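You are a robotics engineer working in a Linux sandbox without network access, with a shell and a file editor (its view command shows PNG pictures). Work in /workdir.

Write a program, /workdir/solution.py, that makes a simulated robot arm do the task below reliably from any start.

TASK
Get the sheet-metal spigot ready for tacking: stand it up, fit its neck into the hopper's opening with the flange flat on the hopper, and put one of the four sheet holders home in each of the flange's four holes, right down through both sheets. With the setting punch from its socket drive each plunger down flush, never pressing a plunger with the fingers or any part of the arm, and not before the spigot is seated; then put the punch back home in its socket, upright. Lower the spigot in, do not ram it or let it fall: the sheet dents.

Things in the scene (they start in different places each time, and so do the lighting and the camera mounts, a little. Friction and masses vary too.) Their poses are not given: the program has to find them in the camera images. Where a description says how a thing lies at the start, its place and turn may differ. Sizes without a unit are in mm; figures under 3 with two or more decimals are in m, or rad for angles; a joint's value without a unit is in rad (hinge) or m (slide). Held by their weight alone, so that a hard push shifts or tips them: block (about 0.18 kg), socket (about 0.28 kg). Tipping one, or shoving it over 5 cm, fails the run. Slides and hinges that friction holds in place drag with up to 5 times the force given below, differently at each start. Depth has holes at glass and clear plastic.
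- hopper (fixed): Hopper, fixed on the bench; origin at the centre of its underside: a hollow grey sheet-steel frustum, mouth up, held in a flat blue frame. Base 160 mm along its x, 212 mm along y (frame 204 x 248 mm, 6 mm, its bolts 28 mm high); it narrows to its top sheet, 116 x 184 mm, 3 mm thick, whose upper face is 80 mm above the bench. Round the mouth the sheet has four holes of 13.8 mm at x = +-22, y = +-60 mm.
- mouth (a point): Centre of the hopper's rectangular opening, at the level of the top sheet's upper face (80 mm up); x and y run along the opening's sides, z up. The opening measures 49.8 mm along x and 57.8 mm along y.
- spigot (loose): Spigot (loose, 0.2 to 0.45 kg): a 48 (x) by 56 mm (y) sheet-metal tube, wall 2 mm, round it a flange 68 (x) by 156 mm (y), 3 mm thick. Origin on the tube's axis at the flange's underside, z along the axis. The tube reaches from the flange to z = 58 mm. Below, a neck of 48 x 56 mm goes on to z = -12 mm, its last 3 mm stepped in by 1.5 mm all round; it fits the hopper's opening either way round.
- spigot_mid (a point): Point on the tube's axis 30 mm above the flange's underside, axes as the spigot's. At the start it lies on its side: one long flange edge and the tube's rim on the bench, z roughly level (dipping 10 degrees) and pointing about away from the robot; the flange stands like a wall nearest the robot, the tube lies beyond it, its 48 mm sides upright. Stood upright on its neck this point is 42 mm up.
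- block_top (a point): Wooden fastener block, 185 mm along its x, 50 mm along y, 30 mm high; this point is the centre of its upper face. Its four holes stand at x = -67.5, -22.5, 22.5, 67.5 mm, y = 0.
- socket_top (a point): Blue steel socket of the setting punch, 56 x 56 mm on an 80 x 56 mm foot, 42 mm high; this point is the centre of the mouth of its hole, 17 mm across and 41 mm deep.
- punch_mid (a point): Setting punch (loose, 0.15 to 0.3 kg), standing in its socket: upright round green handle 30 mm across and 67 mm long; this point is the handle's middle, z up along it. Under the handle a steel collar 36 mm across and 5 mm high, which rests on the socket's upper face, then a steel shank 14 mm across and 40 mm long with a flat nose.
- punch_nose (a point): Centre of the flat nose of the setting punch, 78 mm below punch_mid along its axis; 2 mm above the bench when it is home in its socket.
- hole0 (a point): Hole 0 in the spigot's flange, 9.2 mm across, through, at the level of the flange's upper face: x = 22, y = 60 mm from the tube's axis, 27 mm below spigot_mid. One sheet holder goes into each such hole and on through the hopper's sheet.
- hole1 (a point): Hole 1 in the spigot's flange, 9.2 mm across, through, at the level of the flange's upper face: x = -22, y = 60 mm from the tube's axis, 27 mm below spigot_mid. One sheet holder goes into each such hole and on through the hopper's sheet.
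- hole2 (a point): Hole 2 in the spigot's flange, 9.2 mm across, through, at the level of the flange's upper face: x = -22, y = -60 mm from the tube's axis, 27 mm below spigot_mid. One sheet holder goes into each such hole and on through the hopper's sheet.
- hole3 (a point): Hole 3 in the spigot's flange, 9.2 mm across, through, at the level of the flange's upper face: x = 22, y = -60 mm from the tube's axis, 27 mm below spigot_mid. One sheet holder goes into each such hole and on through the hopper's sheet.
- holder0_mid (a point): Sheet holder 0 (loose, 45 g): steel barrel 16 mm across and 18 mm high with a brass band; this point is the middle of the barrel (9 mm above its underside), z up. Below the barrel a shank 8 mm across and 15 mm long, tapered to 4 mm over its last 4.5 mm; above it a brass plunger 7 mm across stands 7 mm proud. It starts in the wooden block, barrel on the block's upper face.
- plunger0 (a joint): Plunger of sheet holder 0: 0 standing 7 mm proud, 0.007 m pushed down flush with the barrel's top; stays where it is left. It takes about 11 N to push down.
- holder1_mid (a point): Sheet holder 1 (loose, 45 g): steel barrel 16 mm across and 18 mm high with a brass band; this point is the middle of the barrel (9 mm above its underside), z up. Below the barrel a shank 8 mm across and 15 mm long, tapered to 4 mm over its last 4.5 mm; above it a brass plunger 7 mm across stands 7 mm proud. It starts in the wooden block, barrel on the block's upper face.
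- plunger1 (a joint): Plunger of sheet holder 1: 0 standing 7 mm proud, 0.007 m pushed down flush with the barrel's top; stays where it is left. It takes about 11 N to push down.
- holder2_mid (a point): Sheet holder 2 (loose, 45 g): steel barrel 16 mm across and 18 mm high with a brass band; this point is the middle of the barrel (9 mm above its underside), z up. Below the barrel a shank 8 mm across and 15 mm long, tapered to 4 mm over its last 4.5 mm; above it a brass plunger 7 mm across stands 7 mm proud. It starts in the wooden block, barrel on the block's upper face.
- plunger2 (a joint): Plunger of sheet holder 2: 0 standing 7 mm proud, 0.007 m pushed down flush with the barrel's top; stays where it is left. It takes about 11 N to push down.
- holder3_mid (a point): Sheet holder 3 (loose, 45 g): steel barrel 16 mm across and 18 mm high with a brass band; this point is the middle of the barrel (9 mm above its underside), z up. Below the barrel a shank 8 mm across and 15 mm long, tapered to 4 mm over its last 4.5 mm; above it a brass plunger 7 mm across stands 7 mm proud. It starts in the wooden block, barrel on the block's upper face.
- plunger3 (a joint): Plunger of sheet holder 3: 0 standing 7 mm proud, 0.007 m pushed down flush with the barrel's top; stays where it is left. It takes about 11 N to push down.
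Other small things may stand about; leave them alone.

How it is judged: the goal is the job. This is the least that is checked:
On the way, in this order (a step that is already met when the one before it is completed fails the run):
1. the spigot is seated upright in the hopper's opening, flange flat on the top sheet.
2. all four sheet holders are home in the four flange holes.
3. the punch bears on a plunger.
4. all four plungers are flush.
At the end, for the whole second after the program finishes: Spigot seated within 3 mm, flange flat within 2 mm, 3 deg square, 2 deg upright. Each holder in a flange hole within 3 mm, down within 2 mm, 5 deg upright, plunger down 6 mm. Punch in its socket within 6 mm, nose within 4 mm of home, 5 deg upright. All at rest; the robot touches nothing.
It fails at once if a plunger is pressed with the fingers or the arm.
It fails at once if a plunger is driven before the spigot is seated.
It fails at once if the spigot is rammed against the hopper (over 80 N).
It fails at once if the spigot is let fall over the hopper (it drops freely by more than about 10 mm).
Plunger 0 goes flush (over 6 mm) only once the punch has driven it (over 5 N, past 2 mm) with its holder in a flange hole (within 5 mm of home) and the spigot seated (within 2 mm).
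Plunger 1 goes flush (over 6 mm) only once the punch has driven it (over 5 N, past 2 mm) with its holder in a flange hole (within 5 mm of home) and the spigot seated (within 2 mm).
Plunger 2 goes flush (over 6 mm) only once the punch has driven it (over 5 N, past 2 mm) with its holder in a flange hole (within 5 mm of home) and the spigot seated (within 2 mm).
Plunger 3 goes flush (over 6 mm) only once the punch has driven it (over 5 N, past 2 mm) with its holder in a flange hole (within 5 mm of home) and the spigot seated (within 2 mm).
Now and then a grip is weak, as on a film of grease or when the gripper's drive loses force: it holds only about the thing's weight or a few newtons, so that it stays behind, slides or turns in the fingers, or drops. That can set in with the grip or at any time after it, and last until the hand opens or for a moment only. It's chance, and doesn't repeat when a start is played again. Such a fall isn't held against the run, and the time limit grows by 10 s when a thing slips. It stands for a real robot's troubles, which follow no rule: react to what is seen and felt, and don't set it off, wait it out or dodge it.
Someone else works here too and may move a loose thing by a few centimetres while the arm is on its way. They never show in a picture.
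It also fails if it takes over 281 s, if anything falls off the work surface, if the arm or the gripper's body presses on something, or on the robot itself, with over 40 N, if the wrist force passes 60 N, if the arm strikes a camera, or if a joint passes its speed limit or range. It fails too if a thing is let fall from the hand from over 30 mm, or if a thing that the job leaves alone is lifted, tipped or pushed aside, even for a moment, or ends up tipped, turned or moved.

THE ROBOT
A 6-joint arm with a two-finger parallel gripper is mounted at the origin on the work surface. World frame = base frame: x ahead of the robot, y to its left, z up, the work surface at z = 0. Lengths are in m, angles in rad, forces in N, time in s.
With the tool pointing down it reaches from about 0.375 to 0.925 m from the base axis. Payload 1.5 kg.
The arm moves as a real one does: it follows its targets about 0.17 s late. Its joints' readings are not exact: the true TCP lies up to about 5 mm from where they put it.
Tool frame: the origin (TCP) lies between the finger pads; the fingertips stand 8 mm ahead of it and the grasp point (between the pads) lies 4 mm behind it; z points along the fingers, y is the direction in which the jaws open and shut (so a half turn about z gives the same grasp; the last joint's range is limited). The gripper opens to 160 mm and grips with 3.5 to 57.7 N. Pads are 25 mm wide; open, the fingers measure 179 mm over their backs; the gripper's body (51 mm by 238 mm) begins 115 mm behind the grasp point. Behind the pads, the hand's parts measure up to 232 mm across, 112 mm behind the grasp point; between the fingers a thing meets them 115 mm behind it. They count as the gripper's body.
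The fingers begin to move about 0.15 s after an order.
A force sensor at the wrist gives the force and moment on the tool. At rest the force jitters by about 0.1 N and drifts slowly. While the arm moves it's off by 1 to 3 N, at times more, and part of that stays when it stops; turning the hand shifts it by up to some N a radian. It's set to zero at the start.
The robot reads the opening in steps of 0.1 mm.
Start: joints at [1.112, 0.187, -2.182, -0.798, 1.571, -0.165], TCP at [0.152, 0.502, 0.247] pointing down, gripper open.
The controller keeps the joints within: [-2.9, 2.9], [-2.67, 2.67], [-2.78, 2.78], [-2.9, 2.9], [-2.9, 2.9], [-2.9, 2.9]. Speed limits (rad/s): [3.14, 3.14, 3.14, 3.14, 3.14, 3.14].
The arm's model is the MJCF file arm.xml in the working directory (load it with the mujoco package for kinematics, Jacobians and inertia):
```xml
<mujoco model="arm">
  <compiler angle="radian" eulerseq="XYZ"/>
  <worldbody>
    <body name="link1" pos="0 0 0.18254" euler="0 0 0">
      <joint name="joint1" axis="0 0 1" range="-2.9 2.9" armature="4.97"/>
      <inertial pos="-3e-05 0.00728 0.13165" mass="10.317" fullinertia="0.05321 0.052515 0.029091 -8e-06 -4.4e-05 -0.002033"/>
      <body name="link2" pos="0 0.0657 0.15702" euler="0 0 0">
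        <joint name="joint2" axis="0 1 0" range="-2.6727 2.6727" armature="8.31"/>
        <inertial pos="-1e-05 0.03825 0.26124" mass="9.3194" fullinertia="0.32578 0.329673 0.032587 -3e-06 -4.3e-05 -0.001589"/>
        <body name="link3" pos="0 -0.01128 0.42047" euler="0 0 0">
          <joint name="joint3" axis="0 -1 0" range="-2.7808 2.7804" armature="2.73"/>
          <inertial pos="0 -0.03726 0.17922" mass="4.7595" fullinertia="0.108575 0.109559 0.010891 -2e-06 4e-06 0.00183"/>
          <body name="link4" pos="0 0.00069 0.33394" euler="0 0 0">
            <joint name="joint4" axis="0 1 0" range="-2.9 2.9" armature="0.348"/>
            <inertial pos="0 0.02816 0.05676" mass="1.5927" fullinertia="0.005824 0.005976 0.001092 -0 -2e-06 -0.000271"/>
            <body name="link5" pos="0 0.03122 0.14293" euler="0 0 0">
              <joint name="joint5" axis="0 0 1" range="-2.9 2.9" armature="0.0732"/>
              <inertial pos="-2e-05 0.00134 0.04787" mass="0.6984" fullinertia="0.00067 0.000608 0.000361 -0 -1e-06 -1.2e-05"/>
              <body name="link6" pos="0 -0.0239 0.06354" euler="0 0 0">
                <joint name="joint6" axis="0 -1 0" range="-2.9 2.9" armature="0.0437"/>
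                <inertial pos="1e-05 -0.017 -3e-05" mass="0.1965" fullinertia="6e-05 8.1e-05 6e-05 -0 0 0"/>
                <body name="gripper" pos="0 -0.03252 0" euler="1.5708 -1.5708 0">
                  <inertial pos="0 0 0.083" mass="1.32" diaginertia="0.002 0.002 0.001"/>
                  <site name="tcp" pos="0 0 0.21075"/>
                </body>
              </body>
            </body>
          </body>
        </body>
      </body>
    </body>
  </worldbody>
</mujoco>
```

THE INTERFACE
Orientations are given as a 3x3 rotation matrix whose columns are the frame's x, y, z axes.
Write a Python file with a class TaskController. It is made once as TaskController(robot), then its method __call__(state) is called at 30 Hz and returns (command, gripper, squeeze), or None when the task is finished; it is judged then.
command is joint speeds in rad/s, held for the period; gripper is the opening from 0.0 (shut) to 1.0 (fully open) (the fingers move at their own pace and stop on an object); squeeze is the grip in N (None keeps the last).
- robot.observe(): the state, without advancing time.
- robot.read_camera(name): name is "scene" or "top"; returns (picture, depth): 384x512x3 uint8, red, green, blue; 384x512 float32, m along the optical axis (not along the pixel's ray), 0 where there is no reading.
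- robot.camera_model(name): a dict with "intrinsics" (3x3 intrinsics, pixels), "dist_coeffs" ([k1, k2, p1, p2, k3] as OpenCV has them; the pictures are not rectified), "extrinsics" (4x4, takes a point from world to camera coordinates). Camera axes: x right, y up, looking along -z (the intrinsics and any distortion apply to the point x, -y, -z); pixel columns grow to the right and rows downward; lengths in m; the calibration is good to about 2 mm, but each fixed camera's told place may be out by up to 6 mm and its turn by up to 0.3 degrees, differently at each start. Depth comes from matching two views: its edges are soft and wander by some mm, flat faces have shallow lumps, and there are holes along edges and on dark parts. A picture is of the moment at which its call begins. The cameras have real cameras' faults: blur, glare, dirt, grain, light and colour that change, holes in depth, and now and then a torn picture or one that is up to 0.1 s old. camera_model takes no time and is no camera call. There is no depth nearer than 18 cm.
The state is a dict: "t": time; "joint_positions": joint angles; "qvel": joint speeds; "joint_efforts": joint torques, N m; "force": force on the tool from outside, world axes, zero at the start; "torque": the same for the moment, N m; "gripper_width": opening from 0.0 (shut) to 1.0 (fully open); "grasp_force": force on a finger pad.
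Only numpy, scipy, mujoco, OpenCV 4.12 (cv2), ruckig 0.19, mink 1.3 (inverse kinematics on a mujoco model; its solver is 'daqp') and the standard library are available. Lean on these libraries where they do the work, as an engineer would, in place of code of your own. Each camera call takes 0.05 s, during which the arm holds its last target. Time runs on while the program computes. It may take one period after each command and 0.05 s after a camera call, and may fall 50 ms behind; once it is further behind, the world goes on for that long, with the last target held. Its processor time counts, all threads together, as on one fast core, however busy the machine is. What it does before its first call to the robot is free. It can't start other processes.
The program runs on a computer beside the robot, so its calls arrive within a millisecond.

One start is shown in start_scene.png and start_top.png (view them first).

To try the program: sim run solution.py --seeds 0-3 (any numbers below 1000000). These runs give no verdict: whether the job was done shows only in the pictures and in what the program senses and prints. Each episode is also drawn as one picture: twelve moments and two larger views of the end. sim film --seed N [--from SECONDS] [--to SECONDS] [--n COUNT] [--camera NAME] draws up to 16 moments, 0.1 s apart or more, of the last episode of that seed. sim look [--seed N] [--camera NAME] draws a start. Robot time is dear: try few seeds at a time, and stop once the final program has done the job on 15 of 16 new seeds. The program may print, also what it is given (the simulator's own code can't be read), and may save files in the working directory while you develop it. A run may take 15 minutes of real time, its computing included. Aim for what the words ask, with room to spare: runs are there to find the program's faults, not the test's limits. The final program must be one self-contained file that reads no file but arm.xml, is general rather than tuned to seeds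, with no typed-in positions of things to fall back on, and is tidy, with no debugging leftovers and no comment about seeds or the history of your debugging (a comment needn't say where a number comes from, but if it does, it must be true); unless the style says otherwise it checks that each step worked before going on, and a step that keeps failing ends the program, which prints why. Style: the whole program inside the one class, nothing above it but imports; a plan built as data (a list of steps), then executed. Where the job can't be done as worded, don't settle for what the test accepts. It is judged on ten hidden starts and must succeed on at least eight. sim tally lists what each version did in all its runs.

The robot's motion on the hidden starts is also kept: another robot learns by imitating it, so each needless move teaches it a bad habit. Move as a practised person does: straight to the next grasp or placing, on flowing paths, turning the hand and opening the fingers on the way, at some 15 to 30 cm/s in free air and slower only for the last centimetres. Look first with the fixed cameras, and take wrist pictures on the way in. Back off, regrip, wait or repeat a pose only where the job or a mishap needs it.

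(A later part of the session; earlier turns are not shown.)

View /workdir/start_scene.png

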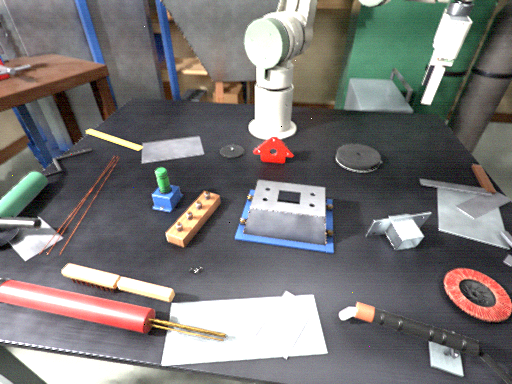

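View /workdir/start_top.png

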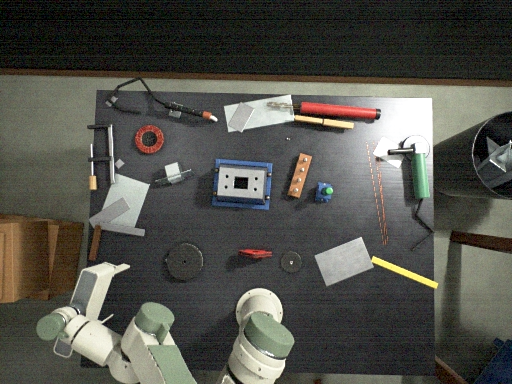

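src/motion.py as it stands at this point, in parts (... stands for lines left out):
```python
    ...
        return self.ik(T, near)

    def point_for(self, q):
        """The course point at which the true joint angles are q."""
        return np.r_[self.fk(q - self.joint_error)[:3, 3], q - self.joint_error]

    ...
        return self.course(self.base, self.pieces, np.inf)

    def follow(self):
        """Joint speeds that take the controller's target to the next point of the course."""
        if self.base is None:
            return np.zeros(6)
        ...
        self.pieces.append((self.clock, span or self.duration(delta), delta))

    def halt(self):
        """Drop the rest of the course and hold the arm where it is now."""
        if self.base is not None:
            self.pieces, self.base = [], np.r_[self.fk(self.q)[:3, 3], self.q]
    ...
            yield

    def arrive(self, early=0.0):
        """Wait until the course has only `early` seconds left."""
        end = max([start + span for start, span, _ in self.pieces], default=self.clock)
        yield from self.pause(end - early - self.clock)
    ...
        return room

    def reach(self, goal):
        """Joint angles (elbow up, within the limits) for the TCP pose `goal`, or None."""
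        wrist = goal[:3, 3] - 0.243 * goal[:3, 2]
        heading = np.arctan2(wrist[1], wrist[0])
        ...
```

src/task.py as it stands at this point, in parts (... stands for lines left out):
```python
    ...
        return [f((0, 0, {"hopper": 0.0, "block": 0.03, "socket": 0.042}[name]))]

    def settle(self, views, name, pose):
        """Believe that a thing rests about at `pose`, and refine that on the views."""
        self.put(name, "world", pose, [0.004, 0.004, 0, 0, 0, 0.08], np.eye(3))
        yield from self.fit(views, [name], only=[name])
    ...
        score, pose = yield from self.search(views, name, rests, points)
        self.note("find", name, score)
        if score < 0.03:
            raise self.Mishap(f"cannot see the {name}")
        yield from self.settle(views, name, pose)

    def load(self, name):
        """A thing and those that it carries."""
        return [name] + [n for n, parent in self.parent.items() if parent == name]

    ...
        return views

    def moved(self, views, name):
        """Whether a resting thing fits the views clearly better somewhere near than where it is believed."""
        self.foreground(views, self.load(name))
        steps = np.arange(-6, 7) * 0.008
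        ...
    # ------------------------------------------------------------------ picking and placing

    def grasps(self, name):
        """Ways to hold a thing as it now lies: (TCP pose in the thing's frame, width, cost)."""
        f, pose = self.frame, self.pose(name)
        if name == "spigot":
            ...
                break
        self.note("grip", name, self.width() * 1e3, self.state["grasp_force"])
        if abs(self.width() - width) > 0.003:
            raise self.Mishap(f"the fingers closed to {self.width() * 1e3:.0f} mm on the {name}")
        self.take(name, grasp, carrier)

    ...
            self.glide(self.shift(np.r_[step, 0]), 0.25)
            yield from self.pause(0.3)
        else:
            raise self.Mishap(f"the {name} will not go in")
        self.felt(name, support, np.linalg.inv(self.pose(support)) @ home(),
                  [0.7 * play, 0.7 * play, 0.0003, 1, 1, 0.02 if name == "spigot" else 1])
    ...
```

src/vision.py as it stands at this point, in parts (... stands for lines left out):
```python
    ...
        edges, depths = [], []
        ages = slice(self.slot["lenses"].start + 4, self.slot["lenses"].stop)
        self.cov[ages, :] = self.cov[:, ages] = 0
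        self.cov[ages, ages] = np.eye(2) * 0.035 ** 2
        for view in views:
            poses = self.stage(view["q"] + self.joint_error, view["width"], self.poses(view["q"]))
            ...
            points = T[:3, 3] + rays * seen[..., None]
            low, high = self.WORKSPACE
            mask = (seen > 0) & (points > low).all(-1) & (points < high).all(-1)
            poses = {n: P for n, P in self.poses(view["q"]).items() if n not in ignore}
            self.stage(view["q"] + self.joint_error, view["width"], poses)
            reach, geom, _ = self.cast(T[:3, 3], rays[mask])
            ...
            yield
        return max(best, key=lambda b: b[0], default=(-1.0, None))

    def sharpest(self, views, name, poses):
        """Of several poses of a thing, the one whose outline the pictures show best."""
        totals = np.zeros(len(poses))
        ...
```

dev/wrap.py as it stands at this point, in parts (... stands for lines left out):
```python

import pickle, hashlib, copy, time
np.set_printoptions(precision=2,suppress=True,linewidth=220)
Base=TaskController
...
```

```bash
cd /workdir && cat > src/top.py <<'E'
    """Seats the spigot in the hopper, pins it with four sheet holders and sets their plungers.

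    The plan is a list of steps. Each is a generator that yields once per control period and
    raises Mishap when a check fails; it is then taken up again from what the cameras show.
    """

    ARM_FILE = "arm.xml"
    START = (1.112, 0.187, -2.182, -0.798, 1.571, -0.165)  # the controller's first target; the arm sags from it
    DT = 1 / 30
    LAG = 0.19
    STROKE = 0.16
    TRIES = 6
    BUMP = 16.0  # sudden force that stops a free move
    CAMERAS = ("scene", "top")
    HOLDERS = ("holder0", "holder1", "holder2", "holder3")
    HOLES = np.array([[0.022, 0.06], [-0.022, 0.06], [-0.022, -0.06], [0.022, -0.06]])
    BLOCK_HOLES = (-0.0675, -0.0225, 0.0225, 0.0675)
    WORKSPACE = ((0.05, -0.7, 0.007), (1.0, 0.7, 0.27))
    UP = np.array([0.0, 0.0, 1.0])
    # squeeze: grip force; room: gap beside each open finger; approach: length of the way in;
    # depth and play: of the fit it goes into; stride: step when feeling for that fit.
    HANDLING = {"spigot": dict(squeeze=50.0, room=0.02, approach=0.05, depth=0.012, play=0.0009, stride=0.0013),
                "holder": dict(squeeze=20.0, room=0.008, approach=0.05, depth=0.015, play=0.0008, stride=0.0035),
                "punch": dict(squeeze=55.0, room=0.012, approach=0.09, depth=0.04, play=0.0015, stride=0.0022)}

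    class Mishap(Exception):
        """A check failed."""

    def __init__(self, robot):
        cv2.setNumThreads(1)
        self.robot = robot
        self.build_model()
        self.start_belief()
        self.state = robot.observe()
        self.q = np.array(self.state["joint_positions"])
        self.forces = collections.deque([np.zeros(3)] * 12, maxlen=12)
        self.target = np.array(self.START)
        self.base = np.r_[self.fk(self.target)[:3, 3], self.target]
        self.clock, self.pieces, self.creep = 0.0, [], 0.0
        self.exit = np.zeros(3)  # the straight way out of where the hand is
        self.opening, self.squeeze, self.bump = self.STROKE, 20.0, self.BUMP
        self.held, self.held_width, self.bad_grip = None, 0.0, False
        self.doubted = None  # a thing that may not be where it is believed
        self.background = {}
        self.holes, self.driven, self.drag = [], np.zeros(4), 12.0
        self.plan = [("survey the bench", self.survey, ()),
                     ("seat the spigot", self.seat_spigot, ()),
                     *[(f"put a holder in hole {i}", self.fit_holder, (i,)) for i in range(4)],
                     *[(f"drive plunger {i}", self.drive_plunger, (i,)) for i in range(4)],
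                     ("put the punch back", self.return_punch, ()),
                     ("withdraw", self.withdraw, ())]
        self.runner = self.execute()

    def __call__(self, state):
        self.state, self.q = state, np.array(state["joint_positions"])
        self.forces.append(np.array(state["force"]))
        trouble = self.reflex()
        try:
            if trouble:
                self.runner.throw(self.Mishap(trouble))
            else:
                next(self.runner)
        except StopIteration:
            return None
        return self.follow(), min(self.opening / self.STROKE, 1.0), self.squeeze

    def execute(self):
        for label, step, arguments in self.plan:
            for attempt in range(self.TRIES):
                try:
                    if attempt:
                        yield from self.recover()
                    yield from step(*arguments)
                    break
                except self.Mishap as mishap:
                    print(f"{self.state['t']:.1f} s, {label}: {mishap}")
                    self.brake()
            else:
                print(f"Stopping: could not {label} in {self.TRIES} tries.")
                return
        print(f"Done in {self.state['t']:.1f} s.")

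    def reflex(self):
        """Trouble that must interrupt whatever step is running, if any."""
        if self.held and self.width() < self.held_width - 0.004:
            self.doubted, self.held = self.held, None
            self.opening = self.held_width + 0.014
            self.hand_over(self.doubted, "world")
            return f"the {self.doubted} slipped out of the fingers"
        if (self.pieces or self.creep) and np.linalg.norm(self.force() - self.forces[0]) > self.bump:
            self.hold()
            return "the hand bumped into something"
        return None

    def width(self):
        return self.state["gripper_width"] * self.STROKE

    def force(self, count=2):
        return np.mean(list(self.forces)[-count:], axis=0)

    def handling(self, name):
        return self.HANDLING[name.rstrip("0123")]

E
cat > src/motion.py <<'E'
    # ------------------------------------------------------------------ motion
    # The hand's course is a sum of overlapping minimum-jerk pieces. A point on it is nine numbers:
    # the TCP's position as the joints read it, and joint angles that give its orientation.

    @staticmethod
    def ease(u):
        u = min(max(u, 0.0), 1.0)
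        return u ** 3 * (10 - 15 * u + 6 * u * u)

    @staticmethod
    def duration(delta):
        length = np.linalg.norm(delta[:3])
        return max(0.25 + length / 0.28 + min(4 * length, 0.25), 0.3 + np.abs(delta[3:]).max() / 1.15)

    @staticmethod
    def shift(vector):
        return np.r_[vector, np.zeros(6)]

    def course(self, base, pieces, time):
        return base + sum(delta * self.ease((time - start) / span) for start, span, delta in pieces)

    def destination(self):
        return self.course(self.base, self.pieces, np.inf)

    def joints_at(self, point, near):
        T = self.fk(point[3:])
        T[:3, 3] = point[:3]
        return self.ik(T, near)

    def point_for(self, q):
        """The course point at which the true joint angles are q."""
        return np.r_[self.fk(q - self.joint_error)[:3, 3], q - self.joint_error]

    def follow(self):
        """Joint speeds that take the controller's target to the next point of the course."""
        self.clock += self.DT
        done = [p for p in self.pieces if p[0] + p[1] <= self.clock]
        self.pieces = [p for p in self.pieces if p[0] + p[1] > self.clock]
        self.base = self.course(self.base, done, np.inf) - self.shift(self.UP * self.creep * self.DT)
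        q = self.joints_at(self.course(self.base, self.pieces, self.clock), self.target)
        if q is None:
            return np.zeros(6)
        limit = self.arm.jnt_range[:, 1] - 0.02
        speed = (np.clip(q, -limit, limit) - self.target) / self.DT
        speed /= max(1.0, np.abs(speed).max() / 2.3)
        self.target = self.target + speed * self.DT
        return speed

    def glide(self, delta, span=None):
        self.pieces.append((self.clock, span or self.duration(delta), delta))

    def hold(self):
        """Drop the rest of the course and hold the arm where it is now."""
        self.pieces, self.creep, self.base = [], 0.0, np.r_[self.fk(self.q)[:3, 3], self.q]

    def brake(self):
        """Drop the rest of the course and come smoothly to rest."""
        now, before = (self.course(self.base, self.pieces, self.clock - t) for t in (0, self.DT))
        delta = (now - before) / self.DT * 0.4 / 1.875
        self.pieces, self.creep, self.base = [(self.clock - 0.2, 0.4, delta)], 0.0, now - delta / 2
        self.bump = np.inf

    def pause(self, seconds):
        for _ in range(round(seconds / self.DT)):
            yield

    def arrive(self, early=0.0):
        """Wait until the course has only `early` seconds left."""
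        end = max([start + span for start, span, _ in self.pieces], default=self.clock)
        yield from self.pause(end - early - self.clock)

    def clearance(self, q, width, poses, need):
        """Room to spare around the arm and the hand; `need` adds or changes bodies' margins."""
        self.stage(q, width, poses)
        mujoco.mj_collision(self.model, self.data)
        need = {"link3": 0.015, "link4": 0.015, "link6": 0.015, "gripper": 0.012, "left": 0.004, "right": 0.004, **need}
        room = 0.015
        for pair, distance in zip(self.owner[self.data.contact.geom], self.data.contact.dist):
            moving = [name for name in pair if name in need]
            joined = len(moving) == 2 and ("link3" not in pair or "link4" in pair) or {"link2", "link3"} == set(pair)
            if moving and not joined:
                room = min(room, distance - max(need[name] for name in moving))
        return room

    def reach(self, goal):
        """Joint angles (elbow up, within the limits) for the TCP pose `goal`, or None."""
        wrist = goal[:3, 3] - 0.243 * goal[:3, 2]
        heading = np.arctan2(wrist[1], wrist[0])
        pitch = np.arctan2(goal[:2, 2] @ [np.cos(heading), np.sin(heading)], -goal[2, 2])
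        q = np.array([heading, 0.9, -1.7, np.pi / 2 - pitch - 2.6, np.pi / 2, 0.0])
        turn = self.fk(q)[:3, :3].T @ goal[:3, :3]
        q[5] = np.arctan2(turn[1, 0], turn[0, 0])
        q = self.ik(goal, q)
        if q is None:
            return None
        q[5] = (q[5] + np.pi) % (2 * np.pi) - np.pi
        return q if self.allowed(q, 0.06) else None

    def allowed(self, q, margin):
        return (np.abs(q) < self.arm.jnt_range[:, 1] - margin).all() and q[2] < -0.25 - 2 * margin and 0.35 < q[4] < 2.8

    def arch(self, start, goal, rise):
        """Pieces of a course out along `exit`, up, across and down, and the time at which it is out."""
        way_out = np.linalg.norm(self.exit)
        level = max(start[2] + self.exit[2], goal[2]) + rise
        out = self.shift(self.exit)
        lift = self.shift(self.UP * min(level - start[2] - self.exit[2], 2 * rise))
        sink = self.shift(self.UP * -min(level - goal[2], rise + 0.04))
        cross = goal - start - out - lift - sink
        t_out = (self.duration(out) + 0.1) * (way_out > 0)
        t_lift, t_cross, t_sink = self.duration(lift), self.duration(cross), self.duration(sink) + 0.15
        begin = max(0.0, 0.7 * t_out - 0.1 * t_cross)
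        end = max(begin + t_cross + 0.2 * t_sink, 0.45 * t_out + 0.5 * t_lift + t_sink * (rise > 0))
        return [(0.0, max(t_out, self.DT), out), (0.45 * t_out, t_lift, lift), (begin, t_cross, cross),
                (end - t_sink, t_sink, sink)], 0.75 * t_out

    def hop(self, q_goal, width):
        """Set out for the joint angles q_goal on the lowest free arch; gives the time until it is under way."""
        start, goal, poses = self.destination(), self.point_for(q_goal), self.poses()
        need = {self.held: 0.006} if self.held else {}
        best = -np.inf, None, 0.0
        for rise in (0.0, 0.012, 0.025, 0.04, 0.055, 0.075, 0.1, 0.14, 0.2):
            pieces, clear = self.arch(start, goal, rise)
            room, q = 1.0, self.joints_at(start, self.target)
            for time in np.linspace(clear + 0.1, pieces[-1][0] + pieces[-1][1], 28):
                q = self.joints_at(self.course(start, pieces, time), q)
                if q is None or not self.allowed(q, 0.025):
                    room = -np.inf
                    break
                if self.held:
                    poses[self.held] = self.pose(self.held, q)
                fingers = max(width, self.width() - 0.12 * max(time - clear - 0.4, 0))
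                room = min(room, self.clearance(q + self.joint_error, fingers, poses, need))
                if room < max(best[0], -0.004):
                    break
            if room > best[0]:
                best = room, pieces, clear
            if room > 0:
                break
            if rise in (0.04, 0.1):
                yield
        room, pieces, clear = best
        self.note("hop", rise, room, pieces and np.array([p[:2] for p in pieces]).ravel())
        if room < -0.004:
            raise self.Mishap("there is no free path")
        self.pieces += [(self.clock + begin, span, delta) for begin, span, delta in pieces]
        self.loosen("joints", [0.0003] * 6)
        self.exit, self.bump = np.zeros(3), self.BUMP
        return clear

    def aim(self, goal, span, level=True):
        """Bend the course so that it ends with the TCP at the pose `goal` (or, without `level`, above it)."""
        q = self.ik(goal, self.target + self.joint_error)
        if q is None:
            raise self.Mishap("the goal is out of reach")
        delta = self.point_for(q) - self.destination()
        delta[2] *= level
        self.note("aim", delta[:3] * 1e3)
        self.glide(delta, span)

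E
cat > src/find.py <<'E'
    # ------------------------------------------------------------------ finding things

    def rests(self, name):
        """Poses in which a thing can stand or lie on a level face at z = 0; the likeliest is first."""
        f = self.frame
        if name == "spigot":
            side, end = np.arctan2(10, 55), np.arctan2(50, 55)
            return [f((0, 0, 0.034 * np.cos(side) + 0.003 * np.sin(side)), "y", np.pi / 2 + side),
                    f((0, 0, 0.012)), f((0, 0, 0.058), "y", np.pi),
                    f((0, 0, 0.078 * np.cos(end) + 0.003 * np.sin(end)), "x", np.pi / 2 + end)]
        if name == "punch":
            return [f((0, 0, 0.0165), "y", np.pi / 2 + 0.045), f((0, 0, 0.0276), "y", np.pi / 2 - 0.268)]
        if name in self.HOLDERS:
            return [f((0, 0, 0.008), "y", np.pi / 2)]
        return [f((0, 0, {"hopper": 0.0, "block": 0.03, "socket": 0.042}[name]))]

    def seats(self, name, support):
        """The places on `support` that a thing fits into and that no other thing has taken."""
        places = {"hopper": [(0, 0, 0.08)], "socket": [(0, 0, 0.0385)], "spigot": [(*h, 0.012) for h in self.HOLES],
                  "block": [(x, 0, 0.009) for x in self.BLOCK_HOLES]}[support]
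        return [self.frame(p) for p in places if self.occupant(support, p) in (None, name)]

    def occupant(self, support, place):
        return next((n for n in self.load(support)[1:] if np.linalg.norm(self.local[n][:3, 3] - place) < 0.005), None)

    def load(self, name):
        """A thing and those that it carries."""
        return [name] + [n for n, parent in self.parent.items() if parent == name]

    def seat(self, name, support, local):
        play = 0.5 * self.handling(name)["play"]
        self.put(name, support, local, [play, play, 0, 0, 0, 0.012 * (name == "spigot")])

    def settle(self, views, name, pose):
        """Believe that a thing rests about at `pose`, and refine that on the views."""
        self.put(name, "world", pose, [0.004, 0.004, 0, 0, 0, 0.08], np.eye(3))
        yield from self.fit(views, [name], only=[name])

    def find(self, views, name, rests, near=None):
        """Find a thing on the bench, anywhere in reach or close to `near`."""
        points = self.foreground(views, self.load(name))
        centre, radius = ((0, 0), 0.9) if near is None else (near[:2, 3], 0.12)
        points = points[np.linalg.norm(points[:, :2] - centre, axis=1) < radius]
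        yield
        score, pose = yield from self.search(views, name, rests, points)
        self.note("find", name, score)
        if score < 0.03:
            raise self.Mishap(f"cannot see the {name}")
        if near is not None and pose[:3, 1] @ near[:3, 1] < 0:
            pose = pose @ self.frame(angles=np.pi)
        yield from self.settle(views, name, pose)

    def find_socket(self, views, place):
        """Find the socket's turn, and refine its place."""
        turns = [self.frame((*place[:2], 0.042), "z", a) for a in np.radians(np.arange(0, 180, 10))]
        self.put("socket", "world", turns[0], [0.003, 0.003, 0, 0, 0, 0])
        yield from self.settle(views, "socket", (yield from self.sharpest(views, "socket", turns)))

    def map_clutter(self, views):
        """Note everything on the bench that is no part of the job: as a height map, and in each view."""
        points = self.foreground(views, [])
        for view in views:
            depth = np.where(view["free"] > 0, view["depth"], np.float32(9))
            self.background[view["camera"]] = cv2.erode(depth, np.ones((5, 5)))
        things = np.vstack([self.surface[n] @ T[:3, :3].T + T[:3, 3] for n, T in self.poses().items()])
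        hopper = np.abs((points - self.pose("hopper")[:3, 3]) @ self.pose("hopper")[:3, :2])
        points = points[(cKDTree(things[:, :2]).query(points[:, :2])[0] > 0.025) & (hopper > [0.12, 0.14]).any(1)
                        & (points[:, 2] < 0.17)]
        cells = tuple(np.round(points[:, 1::-1] / 0.02 + 50).astype(int).T)
        heights, counts = np.zeros((2, 101, 101))
        np.maximum.at(heights, cells, points[:, 2] + 0.05)
        np.add.at(counts, cells, 1)
        self.model.hfield_data[:] = (heights * (counts > 2) / 0.3).ravel()

    def moved(self, views, name):
        """Whether a resting thing fits the views clearly better somewhere near than where it is believed."""
        self.foreground(views, self.load(name))
        shifts = np.array([(x, y, 0) for x, y in itertools.product(np.arange(-6, 7) * 0.008, repeat=2)])
        poses = np.tile(self.pose(name), (len(shifts), 1, 1))
        poses[:, :3, 3] += shifts
        score = self.match(views, name, poses)
        here, away = score[len(shifts) // 2], score[np.linalg.norm(shifts, axis=1) > 0.01].max()
        self.note("moved", name, here, away)
        return away > here + 0.005

    def find_moved(self, views, name):
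        """Find again a thing that has been shifted over the bench."""
        before = self.pose(name)
        if name == "socket" and self.parent["punch"] == "socket":
            yield from self.find(views, "punch", [self.frame((0, 0, 0.0805))], before)
            yield from self.find_socket(views, self.pose("punch")[:3, 3])
            self.seat("punch", "socket", self.seats("punch", "socket")[0])
        else:
            yield from self.find(views, name, [self.frame(-before[:3, 3] * [1, 1, 0]) @ before], before)
            if name == "socket":
                yield from self.find_socket(views, self.pose(name)[:3, 3])
        yield from self.fit(views, [name])

    def check_grip(self, views):
        """Whether the held thing is seen where it should be in the fingers; if not, believe what is seen."""
        name, q = self.held, views[0]["q"]
        self.foreground(views, [name])
        pose, hand = self.pose(name, q), self.pose("gripper", q)
        spread = [0.008, 0, 0.012, 0, 0.45, 0] if name == "spigot" else [0.003, 0, 0.025, 0, 0.15, 0]
        gain, seen = yield from self.wander(views, name, pose, hand, spread)
        change = self.log(np.linalg.inv(hand) @ seen @ np.linalg.inv(pose) @ hand)
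        self.note("inhand", name, gain, change * 1e3)
        if gain < 0.025 or np.linalg.norm(change * [1, 1, 1, 0.06, 0.06, 0.06]) < 0.005:
            return True
        self.put(name, "gripper", np.linalg.inv(hand) @ seen, [0.003, 0, 0.003, 0, 0.06, 0], hand[:3, :3])
        yield from self.fit(views, [name], only=[name])
        return False

    def find_in_seat(self, views, name):
        """Whether a thing is seen sitting in one of its seats; if so, believe it."""
        supports = {"spigot": ["hopper"], "punch": ["socket"]}.get(name, ["block", "spigot"])
        options = [(support, seat) for support in supports for seat in self.seats(name, support)]
        self.foreground(views, [name])
        poses = np.array([self.pose(support) @ seat for support, seat in options])
        score = self.match(views, name, poses)
        self.note("in_seat", name, score)
        if score.max() < 0.05:
            return False
        if name not in self.HOLDERS:
            pose = poses[score.argmax()]
            gain, _ = yield from self.wander(views, name, pose, pose, [0.004] * 3 + [0.1] * 3)
            self.note("in_seat gain", gain)
            if gain > 0.025:
                return False
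        self.seat(name, *options[score.argmax()])
        return True

    def find_fallen(self, views, name):
        """Find a thing that may lie anyhow, on the bench or on top of something."""
        points = self.foreground(views, [name])
        points = points[np.hypot(points[:, 0], points[:, 1]) < 0.95]
        faces = [(0.0, points)]
        for support, level, half in (("hopper", 0.08, (0.07, 0.1)), ("block", 0.03, (0.095, 0.03))):
            local = np.abs((points - self.pose(support)[:3, 3]) @ self.pose(support)[:3, :2])
            on_flange = 0.002 * (support == "hopper" and name != "spigot")
            faces.append((level + on_flange, points[(local < half).all(1)]))
        found = []
        for level, spots in faces:
            found.append((yield from self.search(views, name, self.rests(name), spots, level)))
        score, pose = max(found, key=lambda f: f[0])
        self.note("fallen", name, [f[0] for f in found], pose)
        if pose is not None and name not in self.HOLDERS:
            gain, leaning = yield from self.wander(views, name, pose, pose, [0.008] * 3 + [0.3] * 3)
            self.note("leaning", gain, leaning)
            if gain > 0.04 and score + gain > 0.06:
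                self.put(name, "world", leaning, [0.003] * 3 + [0.06] * 3)
                yield from self.fit(views, [name], only=[name])
                return
        if score < 0.02:
            raise self.Mishap(f"cannot see the {name}")
        if name != "spigot":
            pose = self.right_way_round(views, name, pose)
        yield from self.settle(views, name, pose)
        yield from self.fit(views, [name])

    def right_way_round(self, views, name, pose):
        return pose

    def recover(self):
        """After a mishap: back off, and look again at whatever is in doubt."""
        if not self.holes:
            return
        name = self.doubted
        if not self.held:
            self.opening = max(self.opening, self.width() + 0.012)
        yield from self.arrive(-self.LAG)
        self.exit = self.UP * 0.04 * (self.pose("gripper")[2, 3] < 0.17)
        if self.held:
            self.glide(self.shift(self.exit))
            self.exit = np.zeros(3)
            yield from self.arrive(-self.LAG)
            if self.held not in self.HOLDERS:
                yield from self.check_grip([self.snap(camera) for camera in self.CAMERAS])
        elif name:
            yield from self.look_for(name)

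    def look_for(self, name):
        """Find a thing again: in its seat from just above, or else anywhere with the arm out of the way."""
        for aside in (False, True):
            if aside:
                q = np.array(self.START)
                q[0], q[5] = np.copysign(q[0], self.q[0]), self.q[5]
                yield from self.hop(q, self.opening)
            else:
                self.glide(self.shift(self.exit * 2))
                self.exit = np.zeros(3)
            yield from self.arrive(-self.LAG)
            views = [self.snap(camera, 3) for camera in self.CAMERAS]
            for support in ("block", "socket"):
                if self.moved(views, support):
                    yield from self.find_moved(views, support)
                yield
            if (yield from self.find_in_seat(views, name)):
                break
        else:
            yield from self.find_fallen(views, name)
        self.doubted = None

E
cat > src/task.py <<'E'
    # ------------------------------------------------------------------ picking and placing

    def grasps(self, name):
        """Ways to hold a thing as it now lies: (TCP pose in the thing's frame, width, cost)."""
        f, pose = self.frame, self.pose(name)
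        upright, flips = pose[2, 2] > 0.9, (0, np.pi)
        if name == "spigot":
            across = abs(pose[2, 1]) > 0.5
            tilts = [0, 110, -110, 135, -135, 90, -90] if pose[2, 2] < -0.5 else [0, 20, -20]
            return [(f((0, 0, 0.025), "zyz", [across * np.pi / 2, np.pi + tilt, flip]), 0.048 if across else 0.056,
                     upright * tilt ** 2)
                    for tilt in np.radians([*tilts, *range(-70, -29, 5), *range(30, 71, 5)]) for flip in flips]
        width = 0.029 if name == "punch" else 0.015
        if upright:
            along = (np.linalg.inv(pose) @ self.pose("hopper"))[:2, 0]
            place = (0, 0, -0.024 if name == "punch" else 0.002)
            return [(f(place, "zy", [np.arctan2(along[1], along[0]) + turn, np.pi]), width, abs(np.sin(turn)))
                    for turn in np.radians(np.arange(0, 360, 30))]
        # A round thing on its side is taken at a slant, the pads' low corner just clear of what it lies on.
        up = np.arctan2(pose[2, 1], pose[2, 0])
        low, ahead = (-0.0125, 0.004) if name == "punch" else (-0.0058, 0.002)
        ways = []
        for slant in np.radians([25, 30, 35, 45, 55, 90] if name == "punch" else [25, 30, 35, 40, 90]):
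            sin, cos = np.sin(slant), np.cos(slant)
            place = (low + 0.008 * sin + 0.0125 * cos, 0, (ahead + 0.008 * cos - 0.0125 * sin) * (cos > 0.1))
            ways += [(f(angles=up) @ f(place, "yz", [np.pi + slant, flip]), width, slant) for flip in flips]
        return ways

    def choose(self, name, targets, need=None):
        """The cheapest free way to take a thing to a target: (grasp, width, joints at the grasp, target's index)."""
        handling, poses = self.handling(name), self.poses()
        touching = {"left": 0.0005, "right": 0.0005}
        options = []
        grasps = [(np.linalg.inv(self.local[name]), self.held_width, 0)] if self.held else self.grasps(name)
        for count, (grasp, width, cost) in enumerate(grasps):
            q, room = self.q, 0.015
            if not self.held:
                q, above = (self.reach(poses[name] @ grasp @ self.frame((0, 0, -back)))
                            for back in (0, handling["approach"]))
                if q is None or above is None or abs(above[5] - q[5]) > 1:
                    continue
                room = min(self.clearance(x, width + 2 * handling["room"], poses, touching) for x in (q, above))
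            for index, target in enumerate(targets if room >= 0 else []):
                there = self.reach(target @ grasp)
                if there is not None:
                    total = cost + 0.3 * np.linalg.norm(q - self.q) + 0.5 * np.linalg.norm(there - q)
                    options.append((total, room, there, grasp, width, q, index))
            if room >= 0 and (len(targets) > 8 or count % 12 == 11):
                yield
        best = np.inf, None
        for count, (total, room, there, grasp, width, q, index) in enumerate(sorted(options, key=lambda o: o[0])):
            if total > best[0]:
                break
            placed = {**poses, name: self.frame(self.UP * (need or 0)) @ targets[index]}
            above = self.ik(self.frame(self.UP * (handling["depth"] + 0.03)) @ targets[index] @ grasp, there)
            if above is None or not self.allowed(above, 0.05):
                continue
            margins = {name: 0.008} if need else {}
            lifted = self.ik(self.frame(self.UP * 0.006 * (name in self.HOLDERS)) @ targets[index] @ grasp, there)
            room = min(room, self.clearance(lifted, width + 0.012, placed, {**touching, **margins}))
            total += 60 * (0.015 - room) * (name == "spigot")
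            if room >= 0 and total < best[0]:
                best = total, (grasp, width, q, index)
            if count % 40 == 39:
                yield
        return best[1]

    def pick(self, name, grasp, width, q):
        """Go to a thing, seeing on the way that it is still there, and close the fingers on it."""
        handling = self.handling(name)
        carrier = self.parent[name] if self.parent[name] in ("block", "socket") else name
        above = self.ik(self.pose(name) @ grasp @ self.frame((0, 0, -handling["approach"])), q)
        clear = yield from self.hop(above, width + 2 * handling["room"])
        yield from self.pause(clear + 0.1)
        self.opening = width + 2 * handling["room"]
        yield from self.arrive(0.3)
        self.aim(self.pose(name) @ grasp, 0.85 + 5 * handling["approach"])
        yield from self.pause(0.33)
        views = [self.snap(camera) for camera in self.CAMERAS[:1 + (carrier == name)]]
        if carrier not in self.HOLDERS and self.moved(views, carrier):
            self.hold()
            self.exit = -0.02 * self.pose("gripper")[:3, 2]
            print(f"{self.state['t']:.1f} s: the {carrier} has been moved")
            self.doubted = name
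            yield from self.pause(self.LAG)
            yield from self.find_moved([self.snap(camera, 3) for camera in self.CAMERAS], carrier)
            self.doubted = None
            return False
        self.bump, self.doubted = 8.0, name
        yield from self.fit(views, list({"gripper", carrier, *["punch"] * (name == "punch")}))
        self.aim(self.pose(name) @ grasp, 0.45)
        yield from self.arrive()
        self.opening, self.squeeze = 0.0, handling["squeeze"]
        yield from self.pause(0.2)
        yield from self.fit([self.snap(camera) for camera in self.CAMERAS], ["gripper"])
        for _ in range(30):
            before = self.width()
            yield
            if abs(self.width() - before) < 0.0002 and self.state["grasp_force"] > 1:
                break
        self.note("grip", name, self.width() * 1e3, self.state["grasp_force"])
        if abs(self.width() - width) > 0.0025:
            self.opening = width + 2 * handling["room"]
            raise self.Mishap(f"the fingers closed to {self.width() * 1e3:.0f} mm on the {name}")
        self.take(name, grasp, carrier)
        return True

    def take(self, name, grasp, carrier):
        """The closed fingers have squared and centred the thing, and may have nudged what carried it."""
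        self.hand_over(name, "gripper")
        self.note("offset", name, self.log(self.local[name] @ grasp) * 1e3)
        free = np.array([1, 0, 1, 0, 1, 0])
        self.local[name] = self.exp(self.log(self.local[name] @ grasp) * free) @ np.linalg.inv(grasp)
        turn, F = np.kron(np.eye(2), grasp[:3, :3]), np.eye(len(self.cov))
        F[self.slot[name], self.slot[name]] = turn @ np.diag(free) @ turn.T
        self.cov = F @ self.cov @ F.T
        if carrier != name:
            self.loosen(carrier, [0.0015, 0.0015, 0, 0, 0, 0.02])
        self.held, self.held_width, self.doubted, self.bad_grip = name, self.width(), None, False
        self.exit = self.UP * (self.handling(name)["depth"] * (1.9 if name == "punch" else 1.0) + 0.012)

    def let_go(self, parent):
        name, self.held = self.held, None
        self.opening = self.held_width + 0.014
        self.hand_over(name, parent)
        self.exit = self.UP * 0.7 * self.handling(name)["approach"]
        yield from self.pause(0.2)

    def tool_for(self, pose, height=0.0):
        """Pose of the TCP that puts the held thing at `height` above `pose`."""
        return self.frame(self.UP * height) @ pose @ np.linalg.inv(self.local[self.held])

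    def bring(self, home, height, watch):
        """Carry the held thing to `height` above home(), looking on the way in; leaves it sinking slowly."""
        name = self.held
        q = self.reach(self.tool_for(home(), height + 0.02))
        if q is None:
            self.bad_grip = True
            raise self.Mishap(f"cannot carry the {name} there in this grip")
        yield from self.hop(q, self.held_width)
        yield from self.arrive(0.25)
        self.creep, self.bump = 0.022, 10.0
        yield from self.pause(0.5)
        views = [self.snap(camera) for camera in self.CAMERAS]
        if name not in self.HOLDERS:
            watch = [*watch, name]
            if not (yield from self.check_grip(views)):
                raise self.Mishap(f"the {name} has shifted in the fingers")
            self.loosen(name, [0.0007, 0.0007 * (name == "punch"), 0.0007, 0, 0.01, 0])
        if "socket" in watch and self.moved(views, "socket"):
            self.brake()
            yield from self.find_moved(views, "socket")
            raise self.Mishap("the socket has been moved")
        yield from self.fit(views, ["gripper", *watch])
        self.aim(self.tool_for(home(), height), 0.3, level=False)
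        while self.pose(name)[2, 3] > home()[2, 3] + height + 0.004:
            yield

    def comply(self, force, gain):
        """Give way to a sideways force."""
        self.base[:2] += np.clip(gain * (force[:2] - np.clip(force[:2], -1.2, 1.2)), -0.003, 0.003) * self.DT

    def lower(self, level, depth, zero):
        """Lower the held thing until it bears on something; gives its height above `level` then."""
        self.bump, touching, heights = np.inf, False, collections.deque(maxlen=8)
        for _ in range(240):
            force, height = self.force() - zero, self.pose(self.held)[2, 3] - level
            if force[2] > 2.5 and not touching:
                self.base[2] += self.fk(self.q)[2, 3] - 0.0002 - self.course(self.base, self.pieces, self.clock)[2]
            touching = force[2] > (1.0 if touching else 2.5)
            if height < -0.005 or touching and abs(height) < 0.0012:
                break
            if touching:
                self.creep = 0.0002 * (8 - force[2])
                heights.append(height)
                if len(heights) == heights.maxlen and heights[0] - height < 0.0001 and force[2] > 3:
                    break
            else:
                entering = height > depth - 0.002
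                pace = 0.014 if entering else np.clip(3.5 * (height - 0.004), 0.011, 0.06)
                self.creep = min(pace, max(self.creep, 0.002) + 0.004)
                heights.clear()
            self.comply(force, 0.00025)
            yield
        self.creep = 0.0
        self.note("lower", self.held, height * 1e3, force)
        return height

    def touch_down(self, support, pose, play):
        """The held thing was felt to bear at `pose`, give or take `play` sideways."""
        unloaded = self.joints_at(np.r_[self.base[:2], self.fk(self.q)[2, 3], self.base[3:]], self.q)
        self.q = unloaded if unloaded is not None else self.q
        self.note("felt", self.held, self.log(np.linalg.inv(pose) @ self.pose(self.held)) * 1e3)
        self.felt(self.held, support, np.linalg.inv(self.pose(support)) @ pose, [play, play, 0.0004, 1, 1, 1])

    def insert(self, home, support):
        """Lower the held thing into its fit, feeling for the way in if it stands on the rim, and let go."""
        name, handling, zero = self.held, self.handling(self.held), self.force(5)
        inside = 0.007 if name == "spigot" else handling["depth"] - 0.003
        sideways = self.pose("gripper")[:2, 1] / np.linalg.norm(self.pose("gripper")[:2, 1])
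        axes = np.array([[sideways[1], -sideways[0]], sideways])
        pattern = sorted(itertools.product(range(-3, 4), range(-1, 2)), key=lambda p: p[0] ** 2 + 1.5 * p[1] ** 2)
        stride, steps = None, None
        for _ in range(24):
            height = yield from self.lower(home()[2, 3], handling["depth"], zero)
            if height < inside:
                break
            # The spigot's stepped end finds the opening first, and then allows finer steps.
            wanted = handling["stride"] * (2.5 if name == "spigot" and height > 0.0105 else 1)
            if stride is None or wanted < stride:
                stride, steps = wanted, iter(np.diff(pattern[:17], axis=0) @ axes * wanted)
            step = next(steps, None)
            if step is None:
                break
            self.glide(self.shift(self.UP * 0.002), 0.2)
            yield from self.pause(0.17)
            self.glide(self.shift(np.r_[step, 0]), 0.25)
            yield from self.pause(0.3)
        if height >= inside:
            self.bad_grip = True
            raise self.Mishap(f"the {name} will not go in")
        sure = abs(height) < 0.0018
        if sure:
            self.touch_down(support, home(), 0.8 * handling["play"])
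        seat = np.linalg.inv(self.pose(support)) @ home()
        yield from self.let_go(support)
        play = handling["play"] * (name == "spigot")
        seat[:2, 3] += np.clip(self.local[name][:2, 3] - seat[:2, 3], -play, play)
        self.seat(name, support, self.frame(seat[:3, 3]))
        if not sure:
            self.doubted = name
            yield from self.look_for(name)
            if self.parent[name] != support:
                raise self.Mishap(f"the {name} is not home")

    def set_down(self, name):
        """Put a thing on a free spot of the bench, lying so that it can be taken in a better grip."""
        here, rests = self.pose(name)[:3, 3], self.rests(name)
        others = np.vstack([self.surface[n] @ T[:3, :3].T + T[:3, 3] for n, T in self.poses().items() if n != name])
        spots = np.array([(r * np.cos(a), r * np.sin(a), 0) for r in (0.48, 0.55, 0.62) for a in np.arange(-9, 10) / 10])
        spots = spots[cKDTree(others[:, :2]).query(spots[:, :2])[0] > 0.1]
        spots = spots[np.argsort(np.linalg.norm(spots - here, axis=1))[:6]]
        outward = [self.frame(s, "z", np.arctan2(s[1], s[0])) for s in spots]
        wishes = [[T @ self.frame(angles=a) @ rests[0] for T in outward for a in (0, -0.6, 0.6)]]
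        if name == "spigot":
            wishes.insert(0, [T @ self.frame(angles=a) @ rests[1] for T in outward[:2] for a in np.arange(12) * np.pi / 6])
        if self.held:
            hand, drop = self.pose("gripper"), self.pose(name)
            lowest = (self.surface[name] @ drop[2, :3]).min()
            wishes.append([self.frame(s - hand[:3, 3] * [1, 1, 0] - self.UP * (drop[2, 3] + lowest)) @ drop for s in spots])
        for targets in wishes:
            choice = yield from self.choose(name, targets, need=0.011)
            if choice:
                break
        else:
            self.doubted = None if self.held else name
            raise self.Mishap(f"cannot get a hold of the {name}")
        target = targets[choice[3]]
        self.note("set_down", name, choice[2], self.reach(target @ choice[0]))
        if not self.held and not (yield from self.pick(name, *choice[:3])):
            return
        yield from self.bring(lambda: target, 0.006, [])
        height = yield from self.lower(target[2, 3], 0.0, self.force(5))
        steady = name == "spigot" and target[2, 2] > 0.999 and abs(height) < 0.003
        yield from self.let_go("world")
        if steady:
            self.put(name, "world", self.frame((*self.pose(name)[:2, 3], 0)) @ self.frame(-target[:3, 3] * [1, 1, 0]) @ target,
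                     [0.002, 0.002, 0, 0, 0, 0.03])
        else:
            self.doubted = name
            yield from self.look_for(name)

    def fetch(self, name, support, place):
        """Get a thing in hand so that it can go upright to `place` on `support`; gives that pose as a function."""
        for _ in range(self.TRIES):
            pose = self.pose(name)
            if name == "spigot":
                groups = [[self.frame(angles=a) @ self.pose(support) for a in (0, np.pi)]]
            else:
                groups = [[self.frame(angles=a) for a in np.arange(12) * np.pi / 6]]
                if pose[2, 2] > 0.9:
                    groups.insert(0, [self.frame(angles=np.arctan2(pose[1, 0], pose[0, 0]))])
            choice = None
            for turns in groups if not (self.held and self.bad_grip) else []:
                def home(turn=None):
                    T = (turns[choice[3]] if turn is None else turn).copy()
                    T[:3, 3] = (self.pose(support) @ place)[:3, 3]
                    return T

                choice = yield from self.choose(name, [home(turn) for turn in turns])
                if choice:
                    break
            if not choice:
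                yield from self.set_down(name)
            elif self.held or (yield from self.pick(name, *choice[:3])):
                self.note("fetched", name, np.degrees(np.arccos(-choice[0][2, 2])), self.q, self.reach(home() @ choice[0]))
                return home
        raise self.Mishap(f"cannot get a useful grip on the {name}")

    def deliver(self, name, support, place):
        """Put a thing home in its fit."""
        if self.occupant(support, place[:3, 3]):
            return
        home = yield from self.fetch(name, support, place)
        yield from self.bring(home, self.handling(name)["depth"] + 0.004, [support])
        yield from self.insert(home, support)

    # ------------------------------------------------------------------ steps

    def survey(self):
        views = [self.snap(camera, 3) for camera in self.CAMERAS]
        yield from self.fit(views, ["world"])
        for name in ("hopper", "spigot", "block"):
            yield from self.find(views, name, self.rests(name)[:1])
        yield from self.find(views, "punch", [self.frame((0, 0, 0.0805))])
        yield from self.find_socket(views, self.pose("punch")[:3, 3])
        self.seat("punch", "socket", self.seats("punch", "socket")[0])
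        for name in self.HOLDERS:
            self.seat(name, "block", self.seats(name, "block")[0])
        yield from self.fit(views, ["hopper", "spigot", "block", "socket", "punch", "gripper"])
        yield
        self.map_clutter(views)
        # The holes far from the block come first, so that no holder is carried over another.
        block = (np.linalg.inv(self.pose("hopper")) @ self.pose("block"))[:2, 3]
        self.holes = [self.frame((*h, 0.012)) for h in sorted(self.HOLES, key=lambda h: h @ (block * [0.1, 1]))]

    def seat_spigot(self):
        yield from self.deliver("spigot", "hopper", self.frame((0, 0, 0.08)))

    def fit_holder(self, index):
        waiting = [n for n in self.HOLDERS if self.parent[n] != "spigot"]
        if waiting:
            name = min(waiting, key=lambda n: (self.parent[n] == "block",
                                               np.linalg.norm(self.pose(n)[:2, 3] - self.pose("hopper")[:2, 3])))
            yield from self.deliver(name, "spigot", self.holes[index])

    def drive_plunger(self, index):
        """Press until the plunger has run its travel and the force climbs above its drag."""
        hole = self.holes[(3, 2, 0, 1)[index]] if index < 0 else self.holes[(0, 1, 3, 2)[index]]
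        if self.held and (self.bad_grip or self.local["punch"][2, 2] > -0.97):
            yield from self.return_punch()
        elif not self.held and self.parent["punch"] != "socket":
            yield from self.return_punch()
        home = yield from self.fetch("punch", "spigot", self.frame(self.UP * (0.009 + 0.0785)) @ hole)
        yield from self.bring(home, 0.009, ["socket"] if index == 1 else [])
        zero, self.bump = self.force(5), np.inf
        last, drags, trace = np.inf, [], []
        for _ in range(240):
            force, height = self.force() - zero, self.pose("punch")[2, 3] - home()[2, 3]
            trace.append(f"{height * 1e3:.1f}:{force[2]:.0f}")
            if force[2] > 6 and last < np.inf:
                self.driven[index] += last - height
                if last - height > 0.00008:
                    drags.append(force[2])
            last = height
            drag = np.median(drags) if len(drags) > 5 else self.drag
            if force[2] > (min(drag + 7, 54) if height < 0.0008 else 52 if self.driven[index] < 0.006 else min(drag + 20, 52)) or height < -0.005:
                break
            self.creep = 0.012 if height > 0.0035 and force[2] < 30 else 0.007 if force[2] < 40 else 0.004
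            self.comply(force, 0.0004)
            yield
        self.note("press", self.driven[index] * 1e3, drag, " ".join(trace[::3]))
        self.creep, self.exit = 0.0, self.UP * 0.014
        self.base[2] = self.fk(self.q)[2, 3]
        if self.driven[index] < 0.0058 or height < -0.005:
            self.bad_grip = self.driven[index] < 0.002
            raise self.Mishap("the plunger did not run its travel")
        self.drag = drag
        self.loosen("punch", [0, 0, 0.001, 0, 0, 0])
        self.touch_down("spigot", home(), 1.0)

    def return_punch(self):
        self.bad_grip = False
        yield from self.deliver("punch", "socket", self.frame((0, 0, 0.0385)))

    def withdraw(self):
        self.glide(self.shift(self.exit + self.UP * 0.03))
        yield from self.arrive(-self.LAG)
E
python - <<'E'
s=open("src/vision.py").read()
s=s.replace('''            poses = {n: P''','''            if cam in self.background:
                mask &= depth[::2, ::2] < self.background[cam][::2, ::2] - 0.006
            poses = {n: P''')
s=s.replace("np.eye(2) * 0.035 ** 2","np.eye(2) * 0.025 ** 2")
s=s.replace('''    def sharpest(''','''    def wander(self, views, name, pose, pivot, spread):
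        """A better pose near `pose`, moving in the frame `pivot` by about `spread`, and its gain in score."""
        rng, tries = np.random.default_rng(0), np.zeros((1, 6))
        start = self.match(views, name, pose[None])[0]
        for size, count in ((1.0, 400), (0.35, 200), (0.15, 150), (0.07, 100)):
            tries = np.r_[tries, rng.choice(tries, count) + rng.normal(size=(count, 6)) * size * np.array(spread)]
            moves = np.tile(np.eye(4), (len(tries), 1, 1))
            moves[:, :3, :3], moves[:, :3, 3] = Rotation.from_rotvec(tries[:, 3:]).as_matrix(), tries[:, :3]
            poses = pivot @ moves @ np.linalg.inv(pivot) @ pose
            score = self.match(views, name, poses)
            tries = tries[np.argsort(-score)[:count // 25]]
            if size == 1.0:
                yield
        return score.max() - start, poses[score.argmax()]

    def sharpest(''')
open("src/vision.py","w").write(s)
s=open("src/task.py").read()
s=s.replace("self.frame(angles=a) @ self.pose(support) for a in (0, np.pi)","self.pose(support) @ self.frame(angles=a) for a in (0, np.pi)")
s=s.replace("self.holes[(3, 2, 0, 1)[index]] if index < 0 else ","")
open("src/task.py","w").write(s)
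E
sed -i 's/motion,task/motion,find,task/' dev/build.sh; sed -i '/^import os/d' src/head.py; sed -i 's/^import pickle, hashlib/import os, pickle, hashlib/' dev/wrap.py
bash dev/build.sh && time sim run dev/run.py --seeds 2; id=$(ls -t data | grep r_ | head -1 | cut -c3-); python dev/notes.py $id
```

```text
seed 2: ran (32.99 s, 0.26 s of it while the program computed)
  peaks (forces smoothed over 0.04 s; joint_speed as a share of its limit): {'wrist_N': 5.9, 'joint_speed': 0.6}; upsets: ['spigot was moved 19 mm at 2.8 s']
  printed:
    id 59e45
    4.1 s: the spigot has been moved
    10.9 s, seat the spigot: the spigot has shifted in the fingers
    13.2 s, seat the spigot: the spigot has shifted in the fingers
    23.6 s, seat the spigot: cannot see the spigot
    26.3 s, seat the spigot: cannot see the spigot
    29.0 s, seat the spigot: cannot see the spigot
    31.7 s, seat the spigot: cannot see the spigot
    Stopping: could not seat the spigot in 6 tries.
seed 2 drawn, picture: /workdir/pics/film_12_2.png
1 run
0.47 find hopper 0.24477458
0.63 find spigot 0.12962085
0.80 find block 0.23663402
0.97 find punch 0.13543642
1.30 hop 0.000 0.015 [0.   0.03 0.   0.3  0.   2.52 1.96 0.7 ]
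3.77 aim [-34.32   8.68 -35.29]
4.10 moved spigot -0.14543909 0.029893577
4.80 find spigot 0.05803626
4.97 hop 0.000 0.015 [0.   0.5  0.23 0.3  0.3  0.53 0.4  0.53]
5.71 aim [-37.31   8.78 -32.07]
6.04 moved spigot 0.021152938 0.00015049614
6.21 aim [-0.15  0.97  0.96]
7.34 grip spigot 55.766 49.941
7.34 offset spigot [ 0.16 -0.14  0.62  1.08  0.36 -0.12]
7.34 fetched spigot 50.000 [ 0.32  1.08 -1.07  0.21  1.98 -2.77] [-0.21  1.06 -0.86  0.53  1.6   0.02]
7.42 hop 0.055 0.015 [0.   0.53 0.24 0.89 0.1  2.73 2.18 0.82]
10.79 inhand spigot 0.050378423 [ 8.58  0.    5.51  0.   28.34  0.  ]
12.12 inhand spigot 0.0362314 [  -0.62   -0.     -3.08   -0.   -174.44   -0.  ]
12.19 fetched spigot 47.070 [-0.21  1.   -0.77  0.67  1.6   0.02] [-0.21  1.   -0.95  0.44  1.6   0.03]
12.19 hop 0.000 0.015 [ 0.    0.03  0.    0.3   0.    0.39 -0.08  0.58]
13.09 inhand spigot 0.039990544 [ -0.86   0.     4.39  -0.   217.58  -0.  ]
14.43 inhand spigot 0.016862147 [-0.62 -0.   -0.64 -0.   51.64 -0.  ]
14.43 fetched spigot 56.910 [-0.21  0.94 -0.87  0.57  1.6   0.03] [-0.21  1.21 -0.53  0.82  1.6   0.02]
14.43 hop 0.000 0.015 [0.   0.03 0.   0.3  0.   0.69 0.22 0.58]
15.62 inhand spigot 0.013517236 [  3.22  -0.    -1.72  -0.   -97.18  -0.  ]
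15.69 aim [-1.11  1.42 -0.  ]
17.19 lower spigot 8.234 [ 0.15 -0.55  8.81]
18.62 lower spigot 3.255 [-0.82 -0.32  5.95]
19.76 moved block 0.16167738 0.129285
20.09 moved socket 0.13382304 0.010669062
20.12 in_seat spigot [-0.]
20.12 hop 0.000 0.015 [0.   0.03 0.   0.3  0.   2.31 1.95 0.45]
22.73 moved block 0.21672957 0.17294799
23.06 moved socket 0.17014027 -0.0055204136
23.09 in_seat spigot [0.]
23.56 fallen spigot [np.float32(3.3244287e-05), np.float32(-0.15713963), -1.0] [[-0.92 -0.39  0.    0.58]
 [ 0.39 -0.92  0.   -0.01]
 [ 0.    0.    1.    0.01]
 [ 0.    0.    0.    1.  ]]
23.59 leaning 0.0013345261 [[-0.98 -0.09 -0.15  0.58]
 [ 0.11 -0.99 -0.09 -0.03]
 [-0.14 -0.11  0.98  0.01]
 [ 0.    0.    0.    1.  ]]
24.49 moved block 0.2093414 0.17794651
24.82 moved socket 0.15094897 -0.00570921
24.86 in_seat spigot [0.]
24.86 hop 0.000 0.015 [ 0.    0.03  0.    0.3   0.    0.3  -0.06  0.45]
25.43 moved block 0.22634967 0.16863233
25.76 moved socket 0.154495 0.005937226
25.79 in_seat spigot [0.01]
26.26 fallen spigot [np.float32(-0.0060908645), np.float32(-0.13323374), -1.0] [[-0.03  1.    0.    0.61]
 [-1.   -0.03  0.   -0.11]
 [ 0.    0.    1.    0.01]
 [ 0.    0.    0.    1.  ]]
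26.29 leaning 0.01236614 [[-0.33  0.93  0.13  0.6 ]
 [-0.94 -0.34  0.04 -0.11]
 [ 0.09 -0.11  0.99 -0.  ]
 [ 0.    0.    0.    1.  ]]
27.19 moved block 0.20766369 0.15045224
27.52 moved socket 0.15396765 0.011307562
27.56 in_seat spigot [0.04]
27.56 hop 0.000 0.015 [ 0.    0.03  0.    0.3   0.    0.3  -0.06  0.45]
28.12 moved block 0.22192353 0.1766293
28.46 moved socket 0.17723605 0.0043691685
28.49 in_seat spigot [0.01]
28.96 fallen spigot [np.float32(0.0031297645), np.float32(-0.13856468), -1.0] [[-1.   -0.02  0.    0.57]
 [ 0.02 -1.    0.   -0.03]
 [ 0.    0.    1.    0.01]
 [ 0.    0.    0.    1.  ]]
28.99 leaning 0.003266857 [[-0.98  0.09  0.18  0.56]
 [-0.07 -0.99  0.14 -0.03]
 [ 0.19  0.12  0.97  0.  ]
 [ 0.    0.    0.    1.  ]]
29.89 moved block 0.23564777 0.18024261
30.23 moved socket 0.14792472 -0.006286363
30.26 in_seat spigot [0.02]
30.26 hop 0.000 0.015 [ 0.    0.03  0.    0.3   0.    0.3  -0.06  0.45]
30.82 moved block 0.22767384 0.17287539
31.16 moved socket 0.15473692 -0.00027027004
31.19 in_seat spigot [0.01]
31.66 fallen spigot [np.float32(-0.0031087257), np.float32(-0.13290344), -1.0] [[ 0.77  0.64  0.    0.04]
 [-0.64  0.77  0.   -0.02]
 [ 0.    0.    1.    0.01]
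 [ 0.    0.    0.    1.  ]]
31.69 leaning 0.007022436 [[ 0.41  0.91  0.06  0.03]
 [-0.9   0.41 -0.15 -0.02]
 [-0.16  0.01  0.99  0.  ]
 [ 0.    0.    0.    1.  ]]

real	0m47.699s
user	0m0.027s
sys	0m0.000s
```

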